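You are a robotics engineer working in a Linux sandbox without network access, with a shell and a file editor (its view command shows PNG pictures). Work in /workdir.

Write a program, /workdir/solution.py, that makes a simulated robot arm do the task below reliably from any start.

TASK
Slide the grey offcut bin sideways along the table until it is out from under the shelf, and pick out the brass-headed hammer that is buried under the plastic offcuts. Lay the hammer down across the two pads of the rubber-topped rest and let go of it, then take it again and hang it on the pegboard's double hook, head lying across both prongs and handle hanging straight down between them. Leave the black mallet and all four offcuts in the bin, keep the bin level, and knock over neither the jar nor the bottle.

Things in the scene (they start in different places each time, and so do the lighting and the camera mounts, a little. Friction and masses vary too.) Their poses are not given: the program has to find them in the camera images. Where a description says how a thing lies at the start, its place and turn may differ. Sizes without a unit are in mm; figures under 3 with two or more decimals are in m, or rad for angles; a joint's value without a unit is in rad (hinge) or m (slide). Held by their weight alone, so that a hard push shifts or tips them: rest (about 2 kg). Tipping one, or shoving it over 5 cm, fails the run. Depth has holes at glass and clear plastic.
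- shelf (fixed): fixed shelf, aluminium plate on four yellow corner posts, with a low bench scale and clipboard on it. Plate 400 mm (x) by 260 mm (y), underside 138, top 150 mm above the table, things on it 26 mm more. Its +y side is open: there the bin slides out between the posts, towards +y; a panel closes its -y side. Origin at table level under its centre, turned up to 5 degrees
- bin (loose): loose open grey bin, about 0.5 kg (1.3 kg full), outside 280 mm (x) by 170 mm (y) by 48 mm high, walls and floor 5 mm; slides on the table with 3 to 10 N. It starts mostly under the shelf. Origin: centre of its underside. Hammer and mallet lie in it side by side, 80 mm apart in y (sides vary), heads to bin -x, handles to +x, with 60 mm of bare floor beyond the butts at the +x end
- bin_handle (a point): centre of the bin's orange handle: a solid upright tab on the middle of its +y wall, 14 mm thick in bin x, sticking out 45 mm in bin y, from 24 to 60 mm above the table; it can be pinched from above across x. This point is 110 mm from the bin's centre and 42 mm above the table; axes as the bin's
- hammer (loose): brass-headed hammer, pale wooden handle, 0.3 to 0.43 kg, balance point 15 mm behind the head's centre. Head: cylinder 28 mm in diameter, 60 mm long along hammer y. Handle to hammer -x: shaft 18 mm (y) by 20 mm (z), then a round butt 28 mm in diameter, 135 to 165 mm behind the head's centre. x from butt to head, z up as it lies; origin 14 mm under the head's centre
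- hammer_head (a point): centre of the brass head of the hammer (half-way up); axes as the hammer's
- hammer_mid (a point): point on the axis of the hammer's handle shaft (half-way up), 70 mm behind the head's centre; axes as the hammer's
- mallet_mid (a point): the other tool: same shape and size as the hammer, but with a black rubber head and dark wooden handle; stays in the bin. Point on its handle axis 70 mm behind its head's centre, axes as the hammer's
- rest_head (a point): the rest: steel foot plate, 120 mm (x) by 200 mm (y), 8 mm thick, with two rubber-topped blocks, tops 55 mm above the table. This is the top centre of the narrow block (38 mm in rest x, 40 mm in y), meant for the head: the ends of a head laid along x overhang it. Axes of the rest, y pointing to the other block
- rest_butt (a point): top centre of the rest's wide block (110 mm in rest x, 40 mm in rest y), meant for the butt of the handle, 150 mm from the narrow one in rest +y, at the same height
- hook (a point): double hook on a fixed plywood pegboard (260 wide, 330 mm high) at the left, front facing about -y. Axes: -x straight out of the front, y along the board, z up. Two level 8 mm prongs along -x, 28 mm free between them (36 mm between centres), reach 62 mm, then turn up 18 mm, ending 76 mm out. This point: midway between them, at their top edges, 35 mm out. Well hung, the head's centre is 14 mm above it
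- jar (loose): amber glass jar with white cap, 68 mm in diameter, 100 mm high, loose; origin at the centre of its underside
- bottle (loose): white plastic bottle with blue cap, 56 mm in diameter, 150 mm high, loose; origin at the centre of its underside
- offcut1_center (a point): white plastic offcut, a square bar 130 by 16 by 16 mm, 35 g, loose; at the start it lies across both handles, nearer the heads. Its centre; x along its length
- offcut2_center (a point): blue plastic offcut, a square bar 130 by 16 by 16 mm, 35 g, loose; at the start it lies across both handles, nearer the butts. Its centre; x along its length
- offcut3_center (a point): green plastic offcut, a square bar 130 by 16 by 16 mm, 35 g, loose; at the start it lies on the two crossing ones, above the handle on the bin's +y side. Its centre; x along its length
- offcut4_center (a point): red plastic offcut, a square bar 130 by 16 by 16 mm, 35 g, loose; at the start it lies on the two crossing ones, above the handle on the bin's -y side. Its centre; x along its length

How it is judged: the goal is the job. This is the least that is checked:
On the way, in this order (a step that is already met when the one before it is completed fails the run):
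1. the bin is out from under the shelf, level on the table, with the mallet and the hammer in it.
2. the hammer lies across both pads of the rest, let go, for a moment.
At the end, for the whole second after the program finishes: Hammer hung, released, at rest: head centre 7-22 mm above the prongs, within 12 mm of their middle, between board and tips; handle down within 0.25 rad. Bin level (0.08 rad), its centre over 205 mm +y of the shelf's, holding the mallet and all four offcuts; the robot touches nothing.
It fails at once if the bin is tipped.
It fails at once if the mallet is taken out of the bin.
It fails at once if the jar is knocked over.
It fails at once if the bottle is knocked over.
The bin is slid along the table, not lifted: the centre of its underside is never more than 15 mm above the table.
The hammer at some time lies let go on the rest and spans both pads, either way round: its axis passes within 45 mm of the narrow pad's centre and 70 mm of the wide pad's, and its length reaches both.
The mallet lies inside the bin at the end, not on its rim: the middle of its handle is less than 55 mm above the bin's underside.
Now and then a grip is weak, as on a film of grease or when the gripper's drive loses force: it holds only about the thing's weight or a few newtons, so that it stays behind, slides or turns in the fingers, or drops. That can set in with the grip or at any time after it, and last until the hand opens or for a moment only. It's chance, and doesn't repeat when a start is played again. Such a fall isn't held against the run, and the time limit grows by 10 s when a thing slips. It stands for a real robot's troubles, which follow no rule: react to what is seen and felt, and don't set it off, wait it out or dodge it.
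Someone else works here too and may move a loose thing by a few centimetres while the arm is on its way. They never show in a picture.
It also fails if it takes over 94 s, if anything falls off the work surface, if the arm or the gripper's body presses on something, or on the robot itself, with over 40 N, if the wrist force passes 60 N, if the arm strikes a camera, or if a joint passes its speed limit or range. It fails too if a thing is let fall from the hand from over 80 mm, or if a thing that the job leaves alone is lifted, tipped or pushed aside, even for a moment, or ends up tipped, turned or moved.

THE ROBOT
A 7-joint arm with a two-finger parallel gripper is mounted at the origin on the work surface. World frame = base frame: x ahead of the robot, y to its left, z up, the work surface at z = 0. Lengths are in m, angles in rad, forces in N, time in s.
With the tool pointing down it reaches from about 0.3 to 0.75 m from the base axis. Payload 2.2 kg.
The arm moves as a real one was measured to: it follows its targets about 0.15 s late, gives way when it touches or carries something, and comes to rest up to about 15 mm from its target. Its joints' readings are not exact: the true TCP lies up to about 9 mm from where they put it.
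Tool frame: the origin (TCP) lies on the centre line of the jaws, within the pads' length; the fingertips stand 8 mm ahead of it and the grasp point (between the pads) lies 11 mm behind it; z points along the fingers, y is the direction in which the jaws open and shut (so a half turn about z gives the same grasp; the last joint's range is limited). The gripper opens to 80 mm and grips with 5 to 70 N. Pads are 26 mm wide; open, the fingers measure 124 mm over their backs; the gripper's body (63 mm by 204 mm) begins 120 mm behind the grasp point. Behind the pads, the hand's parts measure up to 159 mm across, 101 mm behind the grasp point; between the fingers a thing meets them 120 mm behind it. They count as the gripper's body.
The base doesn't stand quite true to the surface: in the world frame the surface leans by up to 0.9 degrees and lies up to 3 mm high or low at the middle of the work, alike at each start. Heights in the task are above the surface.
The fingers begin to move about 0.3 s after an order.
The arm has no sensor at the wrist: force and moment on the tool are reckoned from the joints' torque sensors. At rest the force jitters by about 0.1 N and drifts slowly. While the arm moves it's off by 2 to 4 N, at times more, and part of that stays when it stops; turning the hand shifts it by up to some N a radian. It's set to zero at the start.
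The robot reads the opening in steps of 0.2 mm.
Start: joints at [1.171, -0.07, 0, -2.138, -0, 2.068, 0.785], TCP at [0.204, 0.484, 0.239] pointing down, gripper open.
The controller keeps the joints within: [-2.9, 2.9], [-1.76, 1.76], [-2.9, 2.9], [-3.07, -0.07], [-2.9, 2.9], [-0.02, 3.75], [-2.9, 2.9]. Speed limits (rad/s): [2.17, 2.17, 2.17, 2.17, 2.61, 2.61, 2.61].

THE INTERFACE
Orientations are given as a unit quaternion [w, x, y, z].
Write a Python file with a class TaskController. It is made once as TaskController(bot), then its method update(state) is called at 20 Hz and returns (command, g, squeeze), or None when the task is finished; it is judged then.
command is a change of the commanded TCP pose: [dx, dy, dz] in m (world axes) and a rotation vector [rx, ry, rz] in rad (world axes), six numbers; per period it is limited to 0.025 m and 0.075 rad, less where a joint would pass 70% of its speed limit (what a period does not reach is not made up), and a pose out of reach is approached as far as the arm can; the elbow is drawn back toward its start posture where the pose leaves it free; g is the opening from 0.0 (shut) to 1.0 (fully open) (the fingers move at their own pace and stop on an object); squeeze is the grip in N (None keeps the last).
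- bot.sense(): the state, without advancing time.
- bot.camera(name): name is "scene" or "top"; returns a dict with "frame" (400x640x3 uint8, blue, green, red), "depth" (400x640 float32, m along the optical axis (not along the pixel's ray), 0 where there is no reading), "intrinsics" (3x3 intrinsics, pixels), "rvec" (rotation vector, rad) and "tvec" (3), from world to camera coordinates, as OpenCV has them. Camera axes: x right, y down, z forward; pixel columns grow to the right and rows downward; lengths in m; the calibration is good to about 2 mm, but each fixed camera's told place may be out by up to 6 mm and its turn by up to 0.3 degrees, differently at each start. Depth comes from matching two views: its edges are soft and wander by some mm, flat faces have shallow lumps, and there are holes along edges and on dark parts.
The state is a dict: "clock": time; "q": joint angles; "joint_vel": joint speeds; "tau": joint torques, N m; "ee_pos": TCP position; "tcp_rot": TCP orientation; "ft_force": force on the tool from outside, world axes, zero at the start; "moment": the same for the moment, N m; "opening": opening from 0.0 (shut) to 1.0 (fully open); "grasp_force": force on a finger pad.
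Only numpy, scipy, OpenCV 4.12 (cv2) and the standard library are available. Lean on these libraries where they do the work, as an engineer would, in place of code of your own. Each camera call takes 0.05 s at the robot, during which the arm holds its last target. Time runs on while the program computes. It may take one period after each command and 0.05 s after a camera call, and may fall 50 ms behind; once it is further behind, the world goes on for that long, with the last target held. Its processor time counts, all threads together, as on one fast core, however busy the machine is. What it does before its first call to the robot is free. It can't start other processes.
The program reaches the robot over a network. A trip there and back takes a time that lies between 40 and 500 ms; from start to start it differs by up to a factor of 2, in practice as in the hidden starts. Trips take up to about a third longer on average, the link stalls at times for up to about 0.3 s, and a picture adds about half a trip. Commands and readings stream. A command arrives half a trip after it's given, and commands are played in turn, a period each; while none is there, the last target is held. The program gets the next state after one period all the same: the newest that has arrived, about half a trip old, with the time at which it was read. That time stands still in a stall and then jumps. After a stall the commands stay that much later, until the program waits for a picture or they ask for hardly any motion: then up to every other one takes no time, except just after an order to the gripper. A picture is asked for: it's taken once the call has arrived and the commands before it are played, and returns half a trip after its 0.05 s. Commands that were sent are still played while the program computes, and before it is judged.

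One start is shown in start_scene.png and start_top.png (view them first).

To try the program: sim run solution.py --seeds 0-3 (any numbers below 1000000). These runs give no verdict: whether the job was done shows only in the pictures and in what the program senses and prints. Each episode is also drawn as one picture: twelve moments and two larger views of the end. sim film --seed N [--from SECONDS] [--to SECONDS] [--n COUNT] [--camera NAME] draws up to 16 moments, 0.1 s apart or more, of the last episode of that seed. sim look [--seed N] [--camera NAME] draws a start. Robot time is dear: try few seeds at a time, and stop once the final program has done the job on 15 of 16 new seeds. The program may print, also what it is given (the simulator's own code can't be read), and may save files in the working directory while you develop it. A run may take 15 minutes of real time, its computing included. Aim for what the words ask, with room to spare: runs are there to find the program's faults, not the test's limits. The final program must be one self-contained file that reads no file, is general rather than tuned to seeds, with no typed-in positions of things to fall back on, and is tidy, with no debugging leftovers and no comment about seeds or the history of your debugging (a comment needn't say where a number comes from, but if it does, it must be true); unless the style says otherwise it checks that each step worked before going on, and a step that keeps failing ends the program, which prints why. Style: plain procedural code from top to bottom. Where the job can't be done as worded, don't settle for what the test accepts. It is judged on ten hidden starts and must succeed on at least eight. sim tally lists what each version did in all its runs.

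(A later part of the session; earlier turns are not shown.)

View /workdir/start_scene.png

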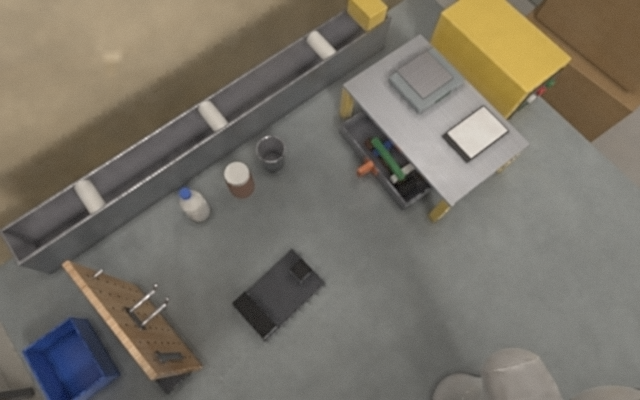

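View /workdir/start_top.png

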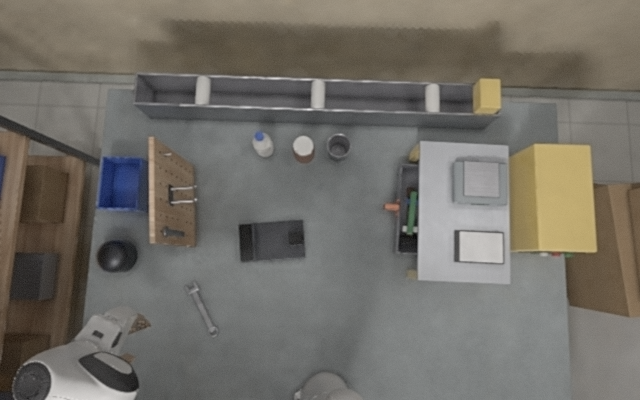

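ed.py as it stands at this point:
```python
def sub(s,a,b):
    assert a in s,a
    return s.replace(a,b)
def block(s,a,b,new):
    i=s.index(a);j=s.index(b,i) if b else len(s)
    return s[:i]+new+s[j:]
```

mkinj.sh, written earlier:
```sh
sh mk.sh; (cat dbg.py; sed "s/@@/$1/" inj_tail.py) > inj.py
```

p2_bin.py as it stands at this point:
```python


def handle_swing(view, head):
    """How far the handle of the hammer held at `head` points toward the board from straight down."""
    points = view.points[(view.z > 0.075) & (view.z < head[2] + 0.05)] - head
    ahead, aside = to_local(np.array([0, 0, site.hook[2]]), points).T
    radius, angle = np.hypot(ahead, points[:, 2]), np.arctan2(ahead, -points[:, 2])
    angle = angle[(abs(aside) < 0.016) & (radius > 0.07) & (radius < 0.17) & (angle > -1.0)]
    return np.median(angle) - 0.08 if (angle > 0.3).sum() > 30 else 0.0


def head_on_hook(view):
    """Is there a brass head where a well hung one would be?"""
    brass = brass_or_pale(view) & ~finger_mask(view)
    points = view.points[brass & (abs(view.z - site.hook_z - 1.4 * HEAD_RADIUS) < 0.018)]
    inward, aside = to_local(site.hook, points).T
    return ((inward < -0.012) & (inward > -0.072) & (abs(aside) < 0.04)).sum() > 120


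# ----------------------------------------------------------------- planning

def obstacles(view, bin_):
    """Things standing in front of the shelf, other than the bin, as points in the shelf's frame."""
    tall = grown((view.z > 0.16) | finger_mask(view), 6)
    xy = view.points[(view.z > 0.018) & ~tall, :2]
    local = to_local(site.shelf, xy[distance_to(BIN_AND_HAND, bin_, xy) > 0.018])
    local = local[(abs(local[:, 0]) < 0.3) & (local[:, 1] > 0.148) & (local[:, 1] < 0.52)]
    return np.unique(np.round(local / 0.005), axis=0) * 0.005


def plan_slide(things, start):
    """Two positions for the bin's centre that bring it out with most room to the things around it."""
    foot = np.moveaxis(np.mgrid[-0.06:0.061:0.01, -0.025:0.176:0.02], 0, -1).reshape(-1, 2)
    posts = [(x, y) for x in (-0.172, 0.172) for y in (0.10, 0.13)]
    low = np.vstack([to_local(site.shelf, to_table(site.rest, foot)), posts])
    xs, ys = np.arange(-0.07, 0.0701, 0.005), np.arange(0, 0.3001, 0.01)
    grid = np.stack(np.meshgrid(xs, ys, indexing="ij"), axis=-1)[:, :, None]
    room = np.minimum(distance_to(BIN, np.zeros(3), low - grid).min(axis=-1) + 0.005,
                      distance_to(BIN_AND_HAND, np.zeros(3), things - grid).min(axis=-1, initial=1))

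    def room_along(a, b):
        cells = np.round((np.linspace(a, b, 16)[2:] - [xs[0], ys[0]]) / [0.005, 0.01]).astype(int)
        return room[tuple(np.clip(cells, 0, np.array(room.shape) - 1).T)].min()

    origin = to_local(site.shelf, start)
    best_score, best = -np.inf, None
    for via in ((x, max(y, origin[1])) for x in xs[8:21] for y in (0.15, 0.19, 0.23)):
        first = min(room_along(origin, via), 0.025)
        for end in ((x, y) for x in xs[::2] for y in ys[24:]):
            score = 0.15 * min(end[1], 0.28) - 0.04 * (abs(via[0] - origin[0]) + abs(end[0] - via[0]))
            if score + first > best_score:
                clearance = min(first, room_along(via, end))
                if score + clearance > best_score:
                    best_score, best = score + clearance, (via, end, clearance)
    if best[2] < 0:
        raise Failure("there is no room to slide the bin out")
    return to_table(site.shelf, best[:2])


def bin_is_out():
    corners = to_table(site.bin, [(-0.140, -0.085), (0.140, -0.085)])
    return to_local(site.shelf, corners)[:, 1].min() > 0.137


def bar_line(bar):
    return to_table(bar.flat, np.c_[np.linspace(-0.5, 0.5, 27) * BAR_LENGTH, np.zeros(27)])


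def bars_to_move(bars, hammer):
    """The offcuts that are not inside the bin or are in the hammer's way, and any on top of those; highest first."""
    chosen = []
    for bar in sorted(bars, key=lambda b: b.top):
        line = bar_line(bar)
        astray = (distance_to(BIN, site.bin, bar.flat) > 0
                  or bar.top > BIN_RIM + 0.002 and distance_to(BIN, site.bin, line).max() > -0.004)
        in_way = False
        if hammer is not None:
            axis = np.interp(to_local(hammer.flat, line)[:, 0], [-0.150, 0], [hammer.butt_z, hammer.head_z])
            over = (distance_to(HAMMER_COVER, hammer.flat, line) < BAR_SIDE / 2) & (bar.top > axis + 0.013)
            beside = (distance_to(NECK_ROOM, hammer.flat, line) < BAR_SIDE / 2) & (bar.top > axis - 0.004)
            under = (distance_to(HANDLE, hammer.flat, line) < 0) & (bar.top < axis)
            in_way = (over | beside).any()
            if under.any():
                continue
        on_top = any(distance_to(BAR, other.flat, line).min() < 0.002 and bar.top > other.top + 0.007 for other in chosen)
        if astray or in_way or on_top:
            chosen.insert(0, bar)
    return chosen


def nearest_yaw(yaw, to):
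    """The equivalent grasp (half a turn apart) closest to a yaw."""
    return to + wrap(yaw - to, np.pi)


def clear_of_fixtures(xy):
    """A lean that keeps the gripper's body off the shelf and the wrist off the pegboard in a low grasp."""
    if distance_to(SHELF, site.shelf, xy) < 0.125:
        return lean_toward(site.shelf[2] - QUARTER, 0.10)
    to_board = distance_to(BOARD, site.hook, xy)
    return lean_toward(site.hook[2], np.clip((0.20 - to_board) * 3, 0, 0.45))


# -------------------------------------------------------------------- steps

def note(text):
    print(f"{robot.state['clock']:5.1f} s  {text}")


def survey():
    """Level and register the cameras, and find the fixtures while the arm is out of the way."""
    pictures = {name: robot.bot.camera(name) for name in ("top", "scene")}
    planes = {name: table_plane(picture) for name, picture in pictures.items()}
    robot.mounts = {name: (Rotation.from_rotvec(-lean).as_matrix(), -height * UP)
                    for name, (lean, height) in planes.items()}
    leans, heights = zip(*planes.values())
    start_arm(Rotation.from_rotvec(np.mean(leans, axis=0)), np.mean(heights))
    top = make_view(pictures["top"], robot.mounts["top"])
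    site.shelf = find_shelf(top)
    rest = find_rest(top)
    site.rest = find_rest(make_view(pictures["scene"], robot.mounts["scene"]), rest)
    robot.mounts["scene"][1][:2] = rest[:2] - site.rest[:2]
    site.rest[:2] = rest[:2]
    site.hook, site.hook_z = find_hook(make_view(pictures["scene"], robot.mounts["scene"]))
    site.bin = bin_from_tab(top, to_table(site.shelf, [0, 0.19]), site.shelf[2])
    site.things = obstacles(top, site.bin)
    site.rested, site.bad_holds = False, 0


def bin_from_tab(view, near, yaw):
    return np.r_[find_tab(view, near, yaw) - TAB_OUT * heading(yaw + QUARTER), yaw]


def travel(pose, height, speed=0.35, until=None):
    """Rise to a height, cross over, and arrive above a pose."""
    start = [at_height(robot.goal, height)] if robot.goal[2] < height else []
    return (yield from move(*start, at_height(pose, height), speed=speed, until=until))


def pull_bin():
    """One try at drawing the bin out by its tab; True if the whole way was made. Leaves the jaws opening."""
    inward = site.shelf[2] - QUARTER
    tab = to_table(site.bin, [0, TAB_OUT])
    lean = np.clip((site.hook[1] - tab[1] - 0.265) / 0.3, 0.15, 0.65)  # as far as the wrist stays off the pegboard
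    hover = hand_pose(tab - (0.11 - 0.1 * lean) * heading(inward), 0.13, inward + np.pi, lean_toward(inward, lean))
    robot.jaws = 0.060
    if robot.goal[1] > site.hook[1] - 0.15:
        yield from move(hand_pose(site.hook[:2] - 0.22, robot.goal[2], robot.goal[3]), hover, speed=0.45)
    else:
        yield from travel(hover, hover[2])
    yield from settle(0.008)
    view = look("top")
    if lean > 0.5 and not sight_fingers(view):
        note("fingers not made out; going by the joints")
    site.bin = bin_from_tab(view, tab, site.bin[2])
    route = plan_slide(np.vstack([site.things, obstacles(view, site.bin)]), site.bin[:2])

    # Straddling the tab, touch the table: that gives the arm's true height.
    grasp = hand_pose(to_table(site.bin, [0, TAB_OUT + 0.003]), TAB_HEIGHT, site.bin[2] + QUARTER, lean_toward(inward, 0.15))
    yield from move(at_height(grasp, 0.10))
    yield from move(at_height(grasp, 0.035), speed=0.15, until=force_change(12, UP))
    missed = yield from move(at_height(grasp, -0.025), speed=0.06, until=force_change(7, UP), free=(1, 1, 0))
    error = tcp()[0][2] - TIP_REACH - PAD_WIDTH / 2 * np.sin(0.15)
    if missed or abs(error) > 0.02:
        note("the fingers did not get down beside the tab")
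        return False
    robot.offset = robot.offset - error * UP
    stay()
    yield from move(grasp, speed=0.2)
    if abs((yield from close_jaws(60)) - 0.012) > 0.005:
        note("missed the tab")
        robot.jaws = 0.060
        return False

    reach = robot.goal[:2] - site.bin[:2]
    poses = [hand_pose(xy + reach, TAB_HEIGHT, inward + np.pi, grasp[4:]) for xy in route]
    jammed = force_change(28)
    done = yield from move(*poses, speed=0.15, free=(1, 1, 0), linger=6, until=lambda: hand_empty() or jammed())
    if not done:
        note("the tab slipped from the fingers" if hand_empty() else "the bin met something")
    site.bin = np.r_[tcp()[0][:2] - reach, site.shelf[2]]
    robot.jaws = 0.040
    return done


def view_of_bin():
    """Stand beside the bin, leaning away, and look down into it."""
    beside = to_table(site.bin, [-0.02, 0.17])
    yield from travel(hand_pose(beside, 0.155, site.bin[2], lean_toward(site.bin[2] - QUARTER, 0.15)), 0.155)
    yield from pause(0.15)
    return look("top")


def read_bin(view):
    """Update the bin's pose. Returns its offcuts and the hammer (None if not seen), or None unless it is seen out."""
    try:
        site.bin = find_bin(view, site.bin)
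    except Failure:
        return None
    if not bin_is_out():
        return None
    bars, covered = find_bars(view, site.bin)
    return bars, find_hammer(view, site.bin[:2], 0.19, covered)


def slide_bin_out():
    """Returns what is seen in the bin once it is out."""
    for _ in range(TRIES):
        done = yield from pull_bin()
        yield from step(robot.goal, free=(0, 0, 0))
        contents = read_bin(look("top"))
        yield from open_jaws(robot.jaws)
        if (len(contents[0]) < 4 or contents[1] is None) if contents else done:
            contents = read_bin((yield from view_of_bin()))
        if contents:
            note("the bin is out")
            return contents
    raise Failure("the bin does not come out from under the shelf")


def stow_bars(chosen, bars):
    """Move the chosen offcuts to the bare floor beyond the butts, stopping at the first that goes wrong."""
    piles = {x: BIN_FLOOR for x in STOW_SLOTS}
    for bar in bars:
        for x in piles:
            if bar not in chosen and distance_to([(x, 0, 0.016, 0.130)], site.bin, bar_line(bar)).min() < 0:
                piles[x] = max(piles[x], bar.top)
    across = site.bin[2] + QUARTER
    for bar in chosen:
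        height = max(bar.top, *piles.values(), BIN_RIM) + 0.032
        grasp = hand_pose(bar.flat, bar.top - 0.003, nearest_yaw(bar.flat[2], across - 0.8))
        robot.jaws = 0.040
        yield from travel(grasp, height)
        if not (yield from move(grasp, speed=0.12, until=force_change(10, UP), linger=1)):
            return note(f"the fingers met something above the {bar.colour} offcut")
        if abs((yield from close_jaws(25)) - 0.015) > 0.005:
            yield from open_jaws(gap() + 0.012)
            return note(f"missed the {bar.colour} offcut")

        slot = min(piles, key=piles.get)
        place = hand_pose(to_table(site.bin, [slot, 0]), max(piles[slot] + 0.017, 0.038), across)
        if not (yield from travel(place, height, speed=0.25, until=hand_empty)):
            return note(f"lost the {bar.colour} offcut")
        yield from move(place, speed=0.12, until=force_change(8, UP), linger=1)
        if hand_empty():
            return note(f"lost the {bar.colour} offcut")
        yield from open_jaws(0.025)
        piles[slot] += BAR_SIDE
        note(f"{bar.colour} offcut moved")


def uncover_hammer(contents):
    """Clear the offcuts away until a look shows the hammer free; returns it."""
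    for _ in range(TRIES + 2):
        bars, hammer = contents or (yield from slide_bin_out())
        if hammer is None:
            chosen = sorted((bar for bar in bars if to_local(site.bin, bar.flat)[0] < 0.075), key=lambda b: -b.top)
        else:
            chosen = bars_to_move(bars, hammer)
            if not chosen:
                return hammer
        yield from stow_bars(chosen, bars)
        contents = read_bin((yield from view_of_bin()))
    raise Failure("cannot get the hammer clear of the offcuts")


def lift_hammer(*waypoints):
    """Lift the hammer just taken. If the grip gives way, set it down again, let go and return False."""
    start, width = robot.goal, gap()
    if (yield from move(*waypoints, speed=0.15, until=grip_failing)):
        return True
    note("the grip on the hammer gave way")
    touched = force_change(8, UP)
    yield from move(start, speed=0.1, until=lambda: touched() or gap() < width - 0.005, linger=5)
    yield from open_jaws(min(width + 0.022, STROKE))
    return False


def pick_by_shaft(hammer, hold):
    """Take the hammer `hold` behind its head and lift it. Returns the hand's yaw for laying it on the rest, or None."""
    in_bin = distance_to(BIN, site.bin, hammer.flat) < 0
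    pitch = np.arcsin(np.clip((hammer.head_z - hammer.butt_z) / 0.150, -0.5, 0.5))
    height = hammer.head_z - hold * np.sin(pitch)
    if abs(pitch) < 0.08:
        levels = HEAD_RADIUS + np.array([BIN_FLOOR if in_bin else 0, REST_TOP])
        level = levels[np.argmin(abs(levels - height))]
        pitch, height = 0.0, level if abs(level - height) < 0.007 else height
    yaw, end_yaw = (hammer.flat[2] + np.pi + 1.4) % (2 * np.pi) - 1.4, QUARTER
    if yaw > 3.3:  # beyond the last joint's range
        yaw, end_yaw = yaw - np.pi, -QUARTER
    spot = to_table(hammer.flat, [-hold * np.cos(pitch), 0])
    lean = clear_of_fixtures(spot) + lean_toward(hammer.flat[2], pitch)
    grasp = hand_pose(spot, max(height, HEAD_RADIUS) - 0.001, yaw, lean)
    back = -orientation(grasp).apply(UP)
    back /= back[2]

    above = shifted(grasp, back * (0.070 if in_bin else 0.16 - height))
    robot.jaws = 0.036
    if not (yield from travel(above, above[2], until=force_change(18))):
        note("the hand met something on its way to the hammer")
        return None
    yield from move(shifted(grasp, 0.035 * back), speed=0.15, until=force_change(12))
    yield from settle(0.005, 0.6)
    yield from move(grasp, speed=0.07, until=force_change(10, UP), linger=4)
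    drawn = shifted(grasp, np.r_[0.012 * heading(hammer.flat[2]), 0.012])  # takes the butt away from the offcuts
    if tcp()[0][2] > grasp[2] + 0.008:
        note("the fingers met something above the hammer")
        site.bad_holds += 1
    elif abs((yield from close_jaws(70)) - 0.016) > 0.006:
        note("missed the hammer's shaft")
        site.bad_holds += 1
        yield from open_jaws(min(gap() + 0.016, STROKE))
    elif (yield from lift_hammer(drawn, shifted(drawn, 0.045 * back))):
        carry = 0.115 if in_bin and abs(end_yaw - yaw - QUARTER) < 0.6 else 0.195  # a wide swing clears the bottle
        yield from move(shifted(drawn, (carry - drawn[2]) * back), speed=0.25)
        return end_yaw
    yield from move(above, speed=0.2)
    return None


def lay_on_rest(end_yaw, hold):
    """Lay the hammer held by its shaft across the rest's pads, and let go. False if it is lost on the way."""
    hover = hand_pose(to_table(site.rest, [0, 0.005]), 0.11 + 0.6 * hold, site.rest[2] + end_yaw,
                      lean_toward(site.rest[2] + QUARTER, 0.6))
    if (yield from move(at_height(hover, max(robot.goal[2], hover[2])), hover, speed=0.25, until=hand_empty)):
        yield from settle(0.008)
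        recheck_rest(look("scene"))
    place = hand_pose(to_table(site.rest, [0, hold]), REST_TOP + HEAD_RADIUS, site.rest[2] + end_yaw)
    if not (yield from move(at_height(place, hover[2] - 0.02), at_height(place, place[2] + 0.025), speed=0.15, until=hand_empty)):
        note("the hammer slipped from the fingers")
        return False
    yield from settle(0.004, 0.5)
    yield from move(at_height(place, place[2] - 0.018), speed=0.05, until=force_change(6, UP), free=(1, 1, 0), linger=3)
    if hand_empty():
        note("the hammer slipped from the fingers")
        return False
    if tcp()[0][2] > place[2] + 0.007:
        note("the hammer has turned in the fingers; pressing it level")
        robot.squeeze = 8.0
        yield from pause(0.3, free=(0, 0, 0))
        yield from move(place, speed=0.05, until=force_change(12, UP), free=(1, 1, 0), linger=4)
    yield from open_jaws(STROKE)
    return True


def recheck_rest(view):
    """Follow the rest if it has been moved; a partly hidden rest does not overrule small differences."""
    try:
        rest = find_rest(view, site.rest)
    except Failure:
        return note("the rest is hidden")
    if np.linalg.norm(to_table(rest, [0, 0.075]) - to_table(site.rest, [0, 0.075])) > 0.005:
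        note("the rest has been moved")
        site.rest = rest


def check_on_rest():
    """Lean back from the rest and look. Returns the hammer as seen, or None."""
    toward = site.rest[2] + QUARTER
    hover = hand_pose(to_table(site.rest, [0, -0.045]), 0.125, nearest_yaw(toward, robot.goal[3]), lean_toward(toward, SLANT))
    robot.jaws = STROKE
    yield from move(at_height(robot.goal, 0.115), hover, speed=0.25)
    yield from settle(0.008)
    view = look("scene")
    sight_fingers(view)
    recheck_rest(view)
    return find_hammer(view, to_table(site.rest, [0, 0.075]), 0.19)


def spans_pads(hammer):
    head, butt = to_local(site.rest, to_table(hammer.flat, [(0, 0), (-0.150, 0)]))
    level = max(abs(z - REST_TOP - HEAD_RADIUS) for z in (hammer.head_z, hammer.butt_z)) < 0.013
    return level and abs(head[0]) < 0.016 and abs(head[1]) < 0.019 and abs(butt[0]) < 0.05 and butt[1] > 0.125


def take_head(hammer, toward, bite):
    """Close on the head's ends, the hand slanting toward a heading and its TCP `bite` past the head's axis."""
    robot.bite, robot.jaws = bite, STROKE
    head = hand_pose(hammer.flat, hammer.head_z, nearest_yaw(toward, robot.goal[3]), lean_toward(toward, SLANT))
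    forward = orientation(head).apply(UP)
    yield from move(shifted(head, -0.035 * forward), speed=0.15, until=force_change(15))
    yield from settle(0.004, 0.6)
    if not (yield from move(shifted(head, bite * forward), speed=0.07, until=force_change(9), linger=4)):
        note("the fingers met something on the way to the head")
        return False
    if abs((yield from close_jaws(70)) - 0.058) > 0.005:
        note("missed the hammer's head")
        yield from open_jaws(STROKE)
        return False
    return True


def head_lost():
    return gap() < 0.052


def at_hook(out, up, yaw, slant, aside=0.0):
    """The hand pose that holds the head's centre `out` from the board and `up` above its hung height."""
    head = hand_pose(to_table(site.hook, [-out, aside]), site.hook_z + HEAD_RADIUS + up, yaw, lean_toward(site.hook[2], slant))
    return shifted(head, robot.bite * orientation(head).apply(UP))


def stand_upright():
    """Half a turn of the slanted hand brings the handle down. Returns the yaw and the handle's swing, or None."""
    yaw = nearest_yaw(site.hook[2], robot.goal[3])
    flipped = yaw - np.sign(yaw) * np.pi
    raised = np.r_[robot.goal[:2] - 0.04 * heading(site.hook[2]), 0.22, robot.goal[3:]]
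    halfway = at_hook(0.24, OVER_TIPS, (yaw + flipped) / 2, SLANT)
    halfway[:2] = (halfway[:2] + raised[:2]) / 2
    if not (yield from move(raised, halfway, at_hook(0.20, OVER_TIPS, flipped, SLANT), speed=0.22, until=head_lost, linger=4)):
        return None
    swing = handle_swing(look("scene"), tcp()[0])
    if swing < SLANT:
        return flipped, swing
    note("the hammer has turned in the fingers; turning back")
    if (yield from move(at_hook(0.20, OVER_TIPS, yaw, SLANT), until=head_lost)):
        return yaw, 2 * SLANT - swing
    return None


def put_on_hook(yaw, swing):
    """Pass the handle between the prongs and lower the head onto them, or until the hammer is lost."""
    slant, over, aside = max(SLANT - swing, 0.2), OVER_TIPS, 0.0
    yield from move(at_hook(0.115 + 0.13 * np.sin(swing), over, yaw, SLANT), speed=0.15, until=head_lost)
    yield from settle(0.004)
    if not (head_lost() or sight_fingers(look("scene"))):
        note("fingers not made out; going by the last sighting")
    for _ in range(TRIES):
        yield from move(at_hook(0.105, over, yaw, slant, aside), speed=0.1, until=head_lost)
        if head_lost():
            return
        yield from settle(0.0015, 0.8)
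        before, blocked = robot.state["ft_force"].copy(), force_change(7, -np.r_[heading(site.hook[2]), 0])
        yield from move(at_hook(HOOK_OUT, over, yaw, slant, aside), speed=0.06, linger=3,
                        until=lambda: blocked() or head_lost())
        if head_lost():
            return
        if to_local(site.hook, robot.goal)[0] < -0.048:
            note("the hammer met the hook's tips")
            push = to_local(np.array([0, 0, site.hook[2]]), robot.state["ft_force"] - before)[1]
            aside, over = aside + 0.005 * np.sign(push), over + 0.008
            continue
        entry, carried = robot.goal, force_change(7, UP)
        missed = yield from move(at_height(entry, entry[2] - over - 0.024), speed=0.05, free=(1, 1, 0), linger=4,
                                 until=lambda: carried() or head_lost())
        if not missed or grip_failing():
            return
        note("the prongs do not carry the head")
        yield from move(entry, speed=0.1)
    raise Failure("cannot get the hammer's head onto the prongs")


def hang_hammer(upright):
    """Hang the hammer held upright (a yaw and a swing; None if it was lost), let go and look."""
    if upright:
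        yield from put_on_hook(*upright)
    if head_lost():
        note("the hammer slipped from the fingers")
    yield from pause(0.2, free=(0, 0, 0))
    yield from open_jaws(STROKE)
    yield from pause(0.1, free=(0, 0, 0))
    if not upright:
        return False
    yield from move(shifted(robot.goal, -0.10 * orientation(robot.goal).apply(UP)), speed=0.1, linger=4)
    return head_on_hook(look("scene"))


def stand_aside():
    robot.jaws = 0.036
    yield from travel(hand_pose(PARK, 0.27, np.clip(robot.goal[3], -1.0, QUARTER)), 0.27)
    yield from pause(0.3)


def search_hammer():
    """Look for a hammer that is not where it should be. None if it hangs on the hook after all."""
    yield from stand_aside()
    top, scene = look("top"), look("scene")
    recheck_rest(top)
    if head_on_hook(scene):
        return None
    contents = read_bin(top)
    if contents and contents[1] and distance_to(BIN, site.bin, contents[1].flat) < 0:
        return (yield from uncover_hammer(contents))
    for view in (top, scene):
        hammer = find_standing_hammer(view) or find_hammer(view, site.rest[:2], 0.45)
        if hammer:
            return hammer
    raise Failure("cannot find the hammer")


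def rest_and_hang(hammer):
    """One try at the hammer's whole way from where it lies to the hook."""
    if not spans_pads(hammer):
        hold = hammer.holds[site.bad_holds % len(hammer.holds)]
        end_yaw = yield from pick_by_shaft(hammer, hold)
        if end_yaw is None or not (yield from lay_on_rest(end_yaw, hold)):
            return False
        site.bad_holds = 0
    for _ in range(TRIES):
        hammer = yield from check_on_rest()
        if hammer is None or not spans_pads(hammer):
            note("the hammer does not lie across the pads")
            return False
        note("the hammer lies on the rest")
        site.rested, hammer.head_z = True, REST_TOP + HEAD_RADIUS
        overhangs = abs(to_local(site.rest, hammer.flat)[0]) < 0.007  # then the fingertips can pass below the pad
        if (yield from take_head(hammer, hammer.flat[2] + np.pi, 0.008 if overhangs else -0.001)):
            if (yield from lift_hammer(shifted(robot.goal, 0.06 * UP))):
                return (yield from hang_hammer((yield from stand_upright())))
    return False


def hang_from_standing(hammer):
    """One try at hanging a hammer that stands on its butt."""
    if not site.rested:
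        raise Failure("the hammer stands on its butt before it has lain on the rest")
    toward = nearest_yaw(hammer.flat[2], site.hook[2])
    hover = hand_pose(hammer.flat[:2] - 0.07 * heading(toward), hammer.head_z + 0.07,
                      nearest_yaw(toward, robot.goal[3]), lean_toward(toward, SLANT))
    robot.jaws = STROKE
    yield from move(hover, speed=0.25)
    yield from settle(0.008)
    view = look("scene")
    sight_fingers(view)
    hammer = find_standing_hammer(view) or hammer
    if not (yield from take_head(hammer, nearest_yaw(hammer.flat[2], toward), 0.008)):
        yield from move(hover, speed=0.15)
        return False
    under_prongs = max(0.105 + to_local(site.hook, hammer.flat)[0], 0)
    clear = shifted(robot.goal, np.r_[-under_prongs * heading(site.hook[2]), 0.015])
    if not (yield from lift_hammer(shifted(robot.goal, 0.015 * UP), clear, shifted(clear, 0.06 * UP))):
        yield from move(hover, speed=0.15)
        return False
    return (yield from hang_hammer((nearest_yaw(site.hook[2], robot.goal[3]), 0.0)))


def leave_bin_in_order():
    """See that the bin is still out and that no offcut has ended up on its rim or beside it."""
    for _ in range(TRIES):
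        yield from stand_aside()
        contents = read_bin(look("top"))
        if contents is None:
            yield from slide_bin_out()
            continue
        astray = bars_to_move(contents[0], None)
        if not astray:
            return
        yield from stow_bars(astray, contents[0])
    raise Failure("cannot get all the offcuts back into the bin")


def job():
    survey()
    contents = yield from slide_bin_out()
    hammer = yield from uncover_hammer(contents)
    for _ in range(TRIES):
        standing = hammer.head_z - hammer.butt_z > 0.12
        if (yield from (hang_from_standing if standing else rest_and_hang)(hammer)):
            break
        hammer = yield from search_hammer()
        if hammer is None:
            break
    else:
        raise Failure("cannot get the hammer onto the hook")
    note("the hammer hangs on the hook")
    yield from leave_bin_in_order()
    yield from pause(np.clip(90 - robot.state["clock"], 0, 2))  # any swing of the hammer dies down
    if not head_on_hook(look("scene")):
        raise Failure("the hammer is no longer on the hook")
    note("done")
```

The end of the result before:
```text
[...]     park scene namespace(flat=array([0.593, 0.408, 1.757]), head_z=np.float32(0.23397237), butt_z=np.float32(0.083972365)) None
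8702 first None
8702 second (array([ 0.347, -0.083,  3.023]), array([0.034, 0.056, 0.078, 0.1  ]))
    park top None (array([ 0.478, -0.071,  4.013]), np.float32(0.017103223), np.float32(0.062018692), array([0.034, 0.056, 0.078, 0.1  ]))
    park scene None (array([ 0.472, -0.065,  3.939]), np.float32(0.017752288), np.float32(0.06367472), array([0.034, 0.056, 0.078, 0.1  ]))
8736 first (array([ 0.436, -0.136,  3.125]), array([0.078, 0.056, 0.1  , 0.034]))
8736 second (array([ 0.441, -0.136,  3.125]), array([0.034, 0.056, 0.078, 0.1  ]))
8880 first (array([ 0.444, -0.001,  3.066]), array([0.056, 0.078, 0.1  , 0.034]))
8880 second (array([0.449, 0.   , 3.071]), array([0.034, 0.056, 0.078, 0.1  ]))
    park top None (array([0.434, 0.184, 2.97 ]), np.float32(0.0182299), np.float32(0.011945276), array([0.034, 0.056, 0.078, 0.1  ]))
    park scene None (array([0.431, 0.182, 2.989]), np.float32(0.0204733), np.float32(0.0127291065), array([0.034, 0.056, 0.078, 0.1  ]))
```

```bash
cd /workdir; python3 - <<'E'
from ed import *
s=open('p2_bin.py').read()
s=sub(s,"if (len(contents[0]) < 4 or contents[1] is None) if contents else done:","partly_hidden = len(contents[0]) < 4 if contents else done\n        if partly_hidden:")
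s=sub(s,"heading(site.hook[2]), 0.015])","heading(site.hook[2]), 0.028])")
s=sub(s,"shifted(robot.goal, 0.015 * UP), clear, shifted(clear, 0.06 * UP))","shifted(robot.goal, 0.028 * UP), clear, shifted(clear, 0.05 * UP))")
open('p2_bin.py','w').write(s)
E
sh mkinj.sh "{'3287':('stand_upright',1.9,0.3,'drop'),'5398':('put_on_hook',0.8,0.3,'drop'),'8736':('put_on_hook',3.0,0.3,'drop'),'5146':('lay_on_rest',1.2,0.3,'drop')}"; sim run inj.py --seeds 2,6,7,8 | grep -v "find_rest\|offcut moved\|find_bin"
```

```text
seed 2: ran (90.67 s, 1.09 s of it while the program computed)
  peaks (forces smoothed over 0.04 s; joint_speed as a share of its limit): {'wrist_N': 15.28, 'joint_speed': 0.73}; upsets: ['rest was moved 19 mm at 8.4 s']
  printed:
          [find_hook] (array([0.4778, 0.3774, 1.6908]), np.float64(0.2305))
          [sight_fingers] (True, array([0.0028, 0.0091, 0.0087]))
          [find_bars] red(-28 -44 0.05 z59) green(-15 38 -0.07 z58) blue(18 5 1.53 z44) white(-64 -2 1.56 z41)
          [find_hammer] (array([ 0.4581, -0.1265,  3.0248]), 0.0217, 0.0246, array([0.056, 0.078, 0.1  , 0.034]))
      9.4 s  the bin is out
          [find_bars] red(98 -7 1.59 z28) blue(117 1 1.59 z33) white(88 2 1.56 z33)
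          [find_hammer] (array([ 0.4637, -0.127 ,  3.0356]), 0.0162, 0.0203, array([0.034, 0.056, 0.078, 0.1  ]))
     39.3 s  the rest has been moved
          [release] z 0.0687 hook-rel [-0.276  -0.0074] -0.1618 F [-2.9762 -0.72    5.1741]
          [sight_fingers] (True, array([0.0053, 0.0116, 0.0074]))
     43.9 s  the rest has been moved
          [find_hammer] (array([0.5177, 0.0677, 4.6894]), 0.066, 0.0672, array([0.034, 0.056, 0.078, 0.1  ]))
     43.9 s  the hammer lies on the rest
          [handle_swing] 0.0
    INJECT put_on_hook drop 51.4417
          [sight_fingers] (True, array([0.003 , 0.0094, 0.0074]))
     53.0 s  the hammer slipped from the fingers
          [release] z 0.2851 hook-rel [-0.1052  0.0005] 0.0546 F [-2.044  -1.0131 -0.8223]
     57.1 s  the rest has been moved
          [find_bars] red(97 -8 1.59 z31) blue(117 -1 1.59 z35) white(90 1 1.56 z33)
          [find_hammer] None
          [find_standing_hammer] None
          [find_hammer] (array([0.6275, 0.3302, 0.4721]), 0.0088, 0.0154, array([0.034, 0.056, 0.078, 0.1  ]))
     68.2 s  the hammer has turned in the fingers; pressing it level
          [release] z 0.0761 hook-rel [-0.274  -0.0053] -0.1544 F [-1.7818  1.2954  1.42  ]
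          [sight_fingers] (True, array([0.0049, 0.0102, 0.0074]))
     71.8 s  the rest has been moved
          [find_hammer] (array([0.5133, 0.0634, 4.7022]), 0.065, 0.0666, array([0.034, 0.056, 0.078, 0.1  ]))
     71.8 s  the hammer lies on the rest
          [handle_swing] 0.0
          [sight_fingers] (True, array([0.005 , 0.0068, 0.0074]))
          [release] z 0.2339 hook-rel [-0.0328 -0.0022] 0.0034 F [-0.0326  1.2164 -0.6506]
     85.6 s  the hammer hangs on the hook
          [find_bars] red(97 -5 1.59 z31) blue(116 1 1.58 z35) white(89 4 1.54 z34)
          [find_hammer] None
     89.3 s  done
    tag 5398 end 89.1167
seed 6: ran (74.48 s, 0.81 s of it while the program computed)
  peaks (forces smoothed over 0.04 s; joint_speed as a share of its limit): {'wrist_N': 14.72, 'joint_speed': 0.74}
  printed:
          [find_hook] (array([0.447 , 0.4226, 1.5249]), np.float64(0.2275))
          [sight_fingers] (True, array([-0.007 ,  0.0001,  0.0058]))
          [find_bars] red(-20 -40 -0.00 z55) green(-22 35 -0.06 z56) blue(15 -7 1.61 z40) white(-67 4 1.60 z40)
          [find_hammer] None
      9.3 s  the bin is out
          [find_bars] blue(87 -2 1.60 z34) white(116 1 1.56 z36)
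          [find_hammer] (array([ 0.3777, -0.1295,  3.169 ]), 0.0174, 0.0173, array([0.034, 0.056, 0.078, 0.1  ]))
    INJECT lay_on_rest drop 37.3583
     38.3 s  the hammer slipped from the fingers
          [find_bars] blue(88 -2 1.59 z35) white(116 1 1.56 z35)
          [find_hammer] (array([0.541 , 0.0479, 1.576 ]), 0.0154, -0.0067, array([0.034, 0.056, 0.078, 0.1  ]))
          [find_standing_hammer] None
          [find_hammer] (array([0.542 , 0.0479, 1.5482]), 0.0154, -0.007, array([0.034, 0.056, 0.078, 0.1  ]))
     52.5 s  the hammer has turned in the fingers; pressing it level
          [release] z 0.0757 hook-rel [-0.2533 -0.1091] -0.1518 F [-3.2182 -3.0765  0.4247]
          [sight_fingers] (True, array([-0.0113,  0.0003,  0.0079]))
          [find_hammer] (array([0.5405, 0.1363, 4.8302]), 0.0663, 0.0665, array([0.034, 0.056, 0.078, 0.1  ]))
     55.6 s  the hammer lies on the rest
          [handle_swing] 0.0
          [sight_fingers] (True, array([-0.0125, -0.0044,  0.0079]))
          [release] z 0.2415 hook-rel [-0.038  -0.0015] 0.014 F [-0.1028  0.2903  1.0689]
     69.6 s  the hammer hangs on the hook
          [find_bars] blue(87 -1 1.58 z36) white(115 -1 1.56 z34)
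          [find_hammer] None
     73.1 s  done
    tag 5146 end 73.0
seed 7: ran (91.55 s, 1.07 s of it while the program computed)
  peaks (forces smoothed over 0.04 s; joint_speed as a share of its limit): {'wrist_N': 15.47, 'joint_speed': 0.74}
  printed:
          [find_hook] (array([0.4919, 0.4043, 1.509 ]), np.float64(0.2275))
          [sight_fingers] (True, array([-0.0049,  0.0041,  0.0132]))
          [find_bars] red(-21 -41 -0.11 z58) green(-21 39 0.03 z57) blue(16 1 1.50 z41) white(-65 8 1.53 z40)
          [find_hammer] (array([0.4667, 0.0092, 3.0924]), 0.0185, 0.0198, array([0.056, 0.078, 0.1  , 0.034]))
      9.3 s  the bin is out
     24.6 s  missed the blue offcut
          [find_bars] red(113 -2 1.61 z23) green(92 9 1.60 z20) blue(9 0 1.53 z41) white(-63 2 1.53 z42)
          [find_hammer] (array([0.4766, 0.0077, 3.1041]), 0.016, 0.0168, array([0.056, 0.078, 0.034, 0.1  ]))
          [find_bars] blue(111 -1 1.60 z35) white(82 1 1.52 z32)
          [find_hammer] (array([0.4768, 0.0077, 3.1022]), 0.0181, 0.0197, array([0.034, 0.056, 0.078, 0.1  ]))
          [release] z 0.0689 hook-rel [-0.2343 -0.0028] -0.1586 F [-2.8768 -0.2115  4.6727]
          [sight_fingers] (True, array([-0.0016,  0.0017,  0.007 ]))
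          [find_hammer] (array([0.4782, 0.1297, 4.6725]), 0.0679, 0.0693, array([0.034, 0.056, 0.078, 0.1  ]))
     50.1 s  the hammer lies on the rest
    INJECT stand_upright drop 55.3417
     56.1 s  the hammer slipped from the fingers
          [release] z 0.2832 hook-rel [-0.2177 -0.0024] 0.0557 F [-1.4674 -1.1564 -1.2815]
          [find_bars] green(90 12 1.59 z21) blue(111 -1 1.59 z34) white(75 4 1.60 z21)
          [find_hammer] None
          [find_standing_hammer] None
          [find_hammer] (array([0.4608, 0.2369, 0.7577]), 0.0181, 0.0118, array([0.034, 0.056, 0.078, 0.1  ]))
     68.0 s  the rest has been moved
          [release] z 0.0662 hook-rel [-0.2252 -0.0036] -0.1613 F [-7.5395 -3.84   14.2725]
          [sight_fingers] (True, array([-0.0026,  0.0018,  0.007 ]))
          [find_hammer] (array([0.4743, 0.1351, 4.6366]), 0.0665, 0.0692, array([0.034, 0.056, 0.078, 0.1  ]))
     73.1 s  the hammer lies on the rest
          [handle_swing] 0.0
          [sight_fingers] (True, array([-0.0042,  0.0001,  0.007 ]))
          [release] z 0.2343 hook-rel [-0.0322 -0.0013] 0.0068 F [-1.0017 -0.0412  1.0105]
     86.7 s  the hammer hangs on the hook
          [find_bars] green(89 12 1.59 z21) blue(110 -1 1.59 z35) white(74 4 1.58 z21)
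          [find_hammer] None
     90.2 s  done
    tag 3287 end 90.0417
seed 8: ran (60.42 s, 0.76 s of it while the program computed)
  peaks (forces smoothed over 0.04 s; joint_speed as a share of its limit): {'wrist_N': 15.4, 'joint_speed': 0.75}
  printed:
          [find_hook] (array([0.5244, 0.3787, 1.712 ]), np.float64(0.2295))
          [sight_fingers] (True, array([-0.005 ,  0.0003,  0.0105]))
          [find_bars] red(-23 -38 -0.11 z56) green(-28 40 0.02 z57) blue(15 -7 1.51 z40) white(-65 1 1.57 z40)
          [find_hammer] (array([ 0.4355, -0.1356,  3.1226]), 0.0185, 0.0244, array([0.078, 0.056, 0.1  , 0.034]))
      9.3 s  the bin is out
          [find_bars] blue(87 5 1.59 z33) white(116 3 1.61 z34)
          [find_hammer] (array([ 0.4404, -0.1364,  3.1326]), 0.0169, 0.0178, array([0.034, 0.056, 0.078, 0.1  ]))
          [release] z 0.0697 hook-rel [-0.2529  0.1014] -0.1598 F [-5.4345 -0.5738 12.1452]
          [sight_fingers] (True, array([-0.0044,  0.0044,  0.0074]))
          [find_hammer] (array([0.4556, 0.0804, 4.6844]), 0.0685, 0.0671, array([0.034, 0.056, 0.078, 0.1  ]))
     42.0 s  the hammer lies on the rest
          [handle_swing] 0.0
          [sight_fingers] (True, array([-0.0061,  0.0035,  0.0074]))
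    INJECT put_on_hook drop 51.8167
     52.7 s  the hammer slipped from the fingers
          [release] z 0.2827 hook-rel [-0.0338  0.0008] 0.0532 F [3.0341 6.1933 2.0126]
     55.3 s  the hammer hangs on the hook
          [find_bars] blue(88 6 1.59 z32) white(118 3 1.61 z34)
          [find_hammer] None
     59.0 s  done
    tag 8736 end 58.925
seed 2 drawn, picture: /workdir/pics/film_32_2.png
seed 6 drawn, picture: /workdir/pics/film_32_6.png
seed 7 drawn, picture: /workdir/pics/film_32_7.png
seed 8 drawn, picture: /workdir/pics/film_32_8.png
4 run
```

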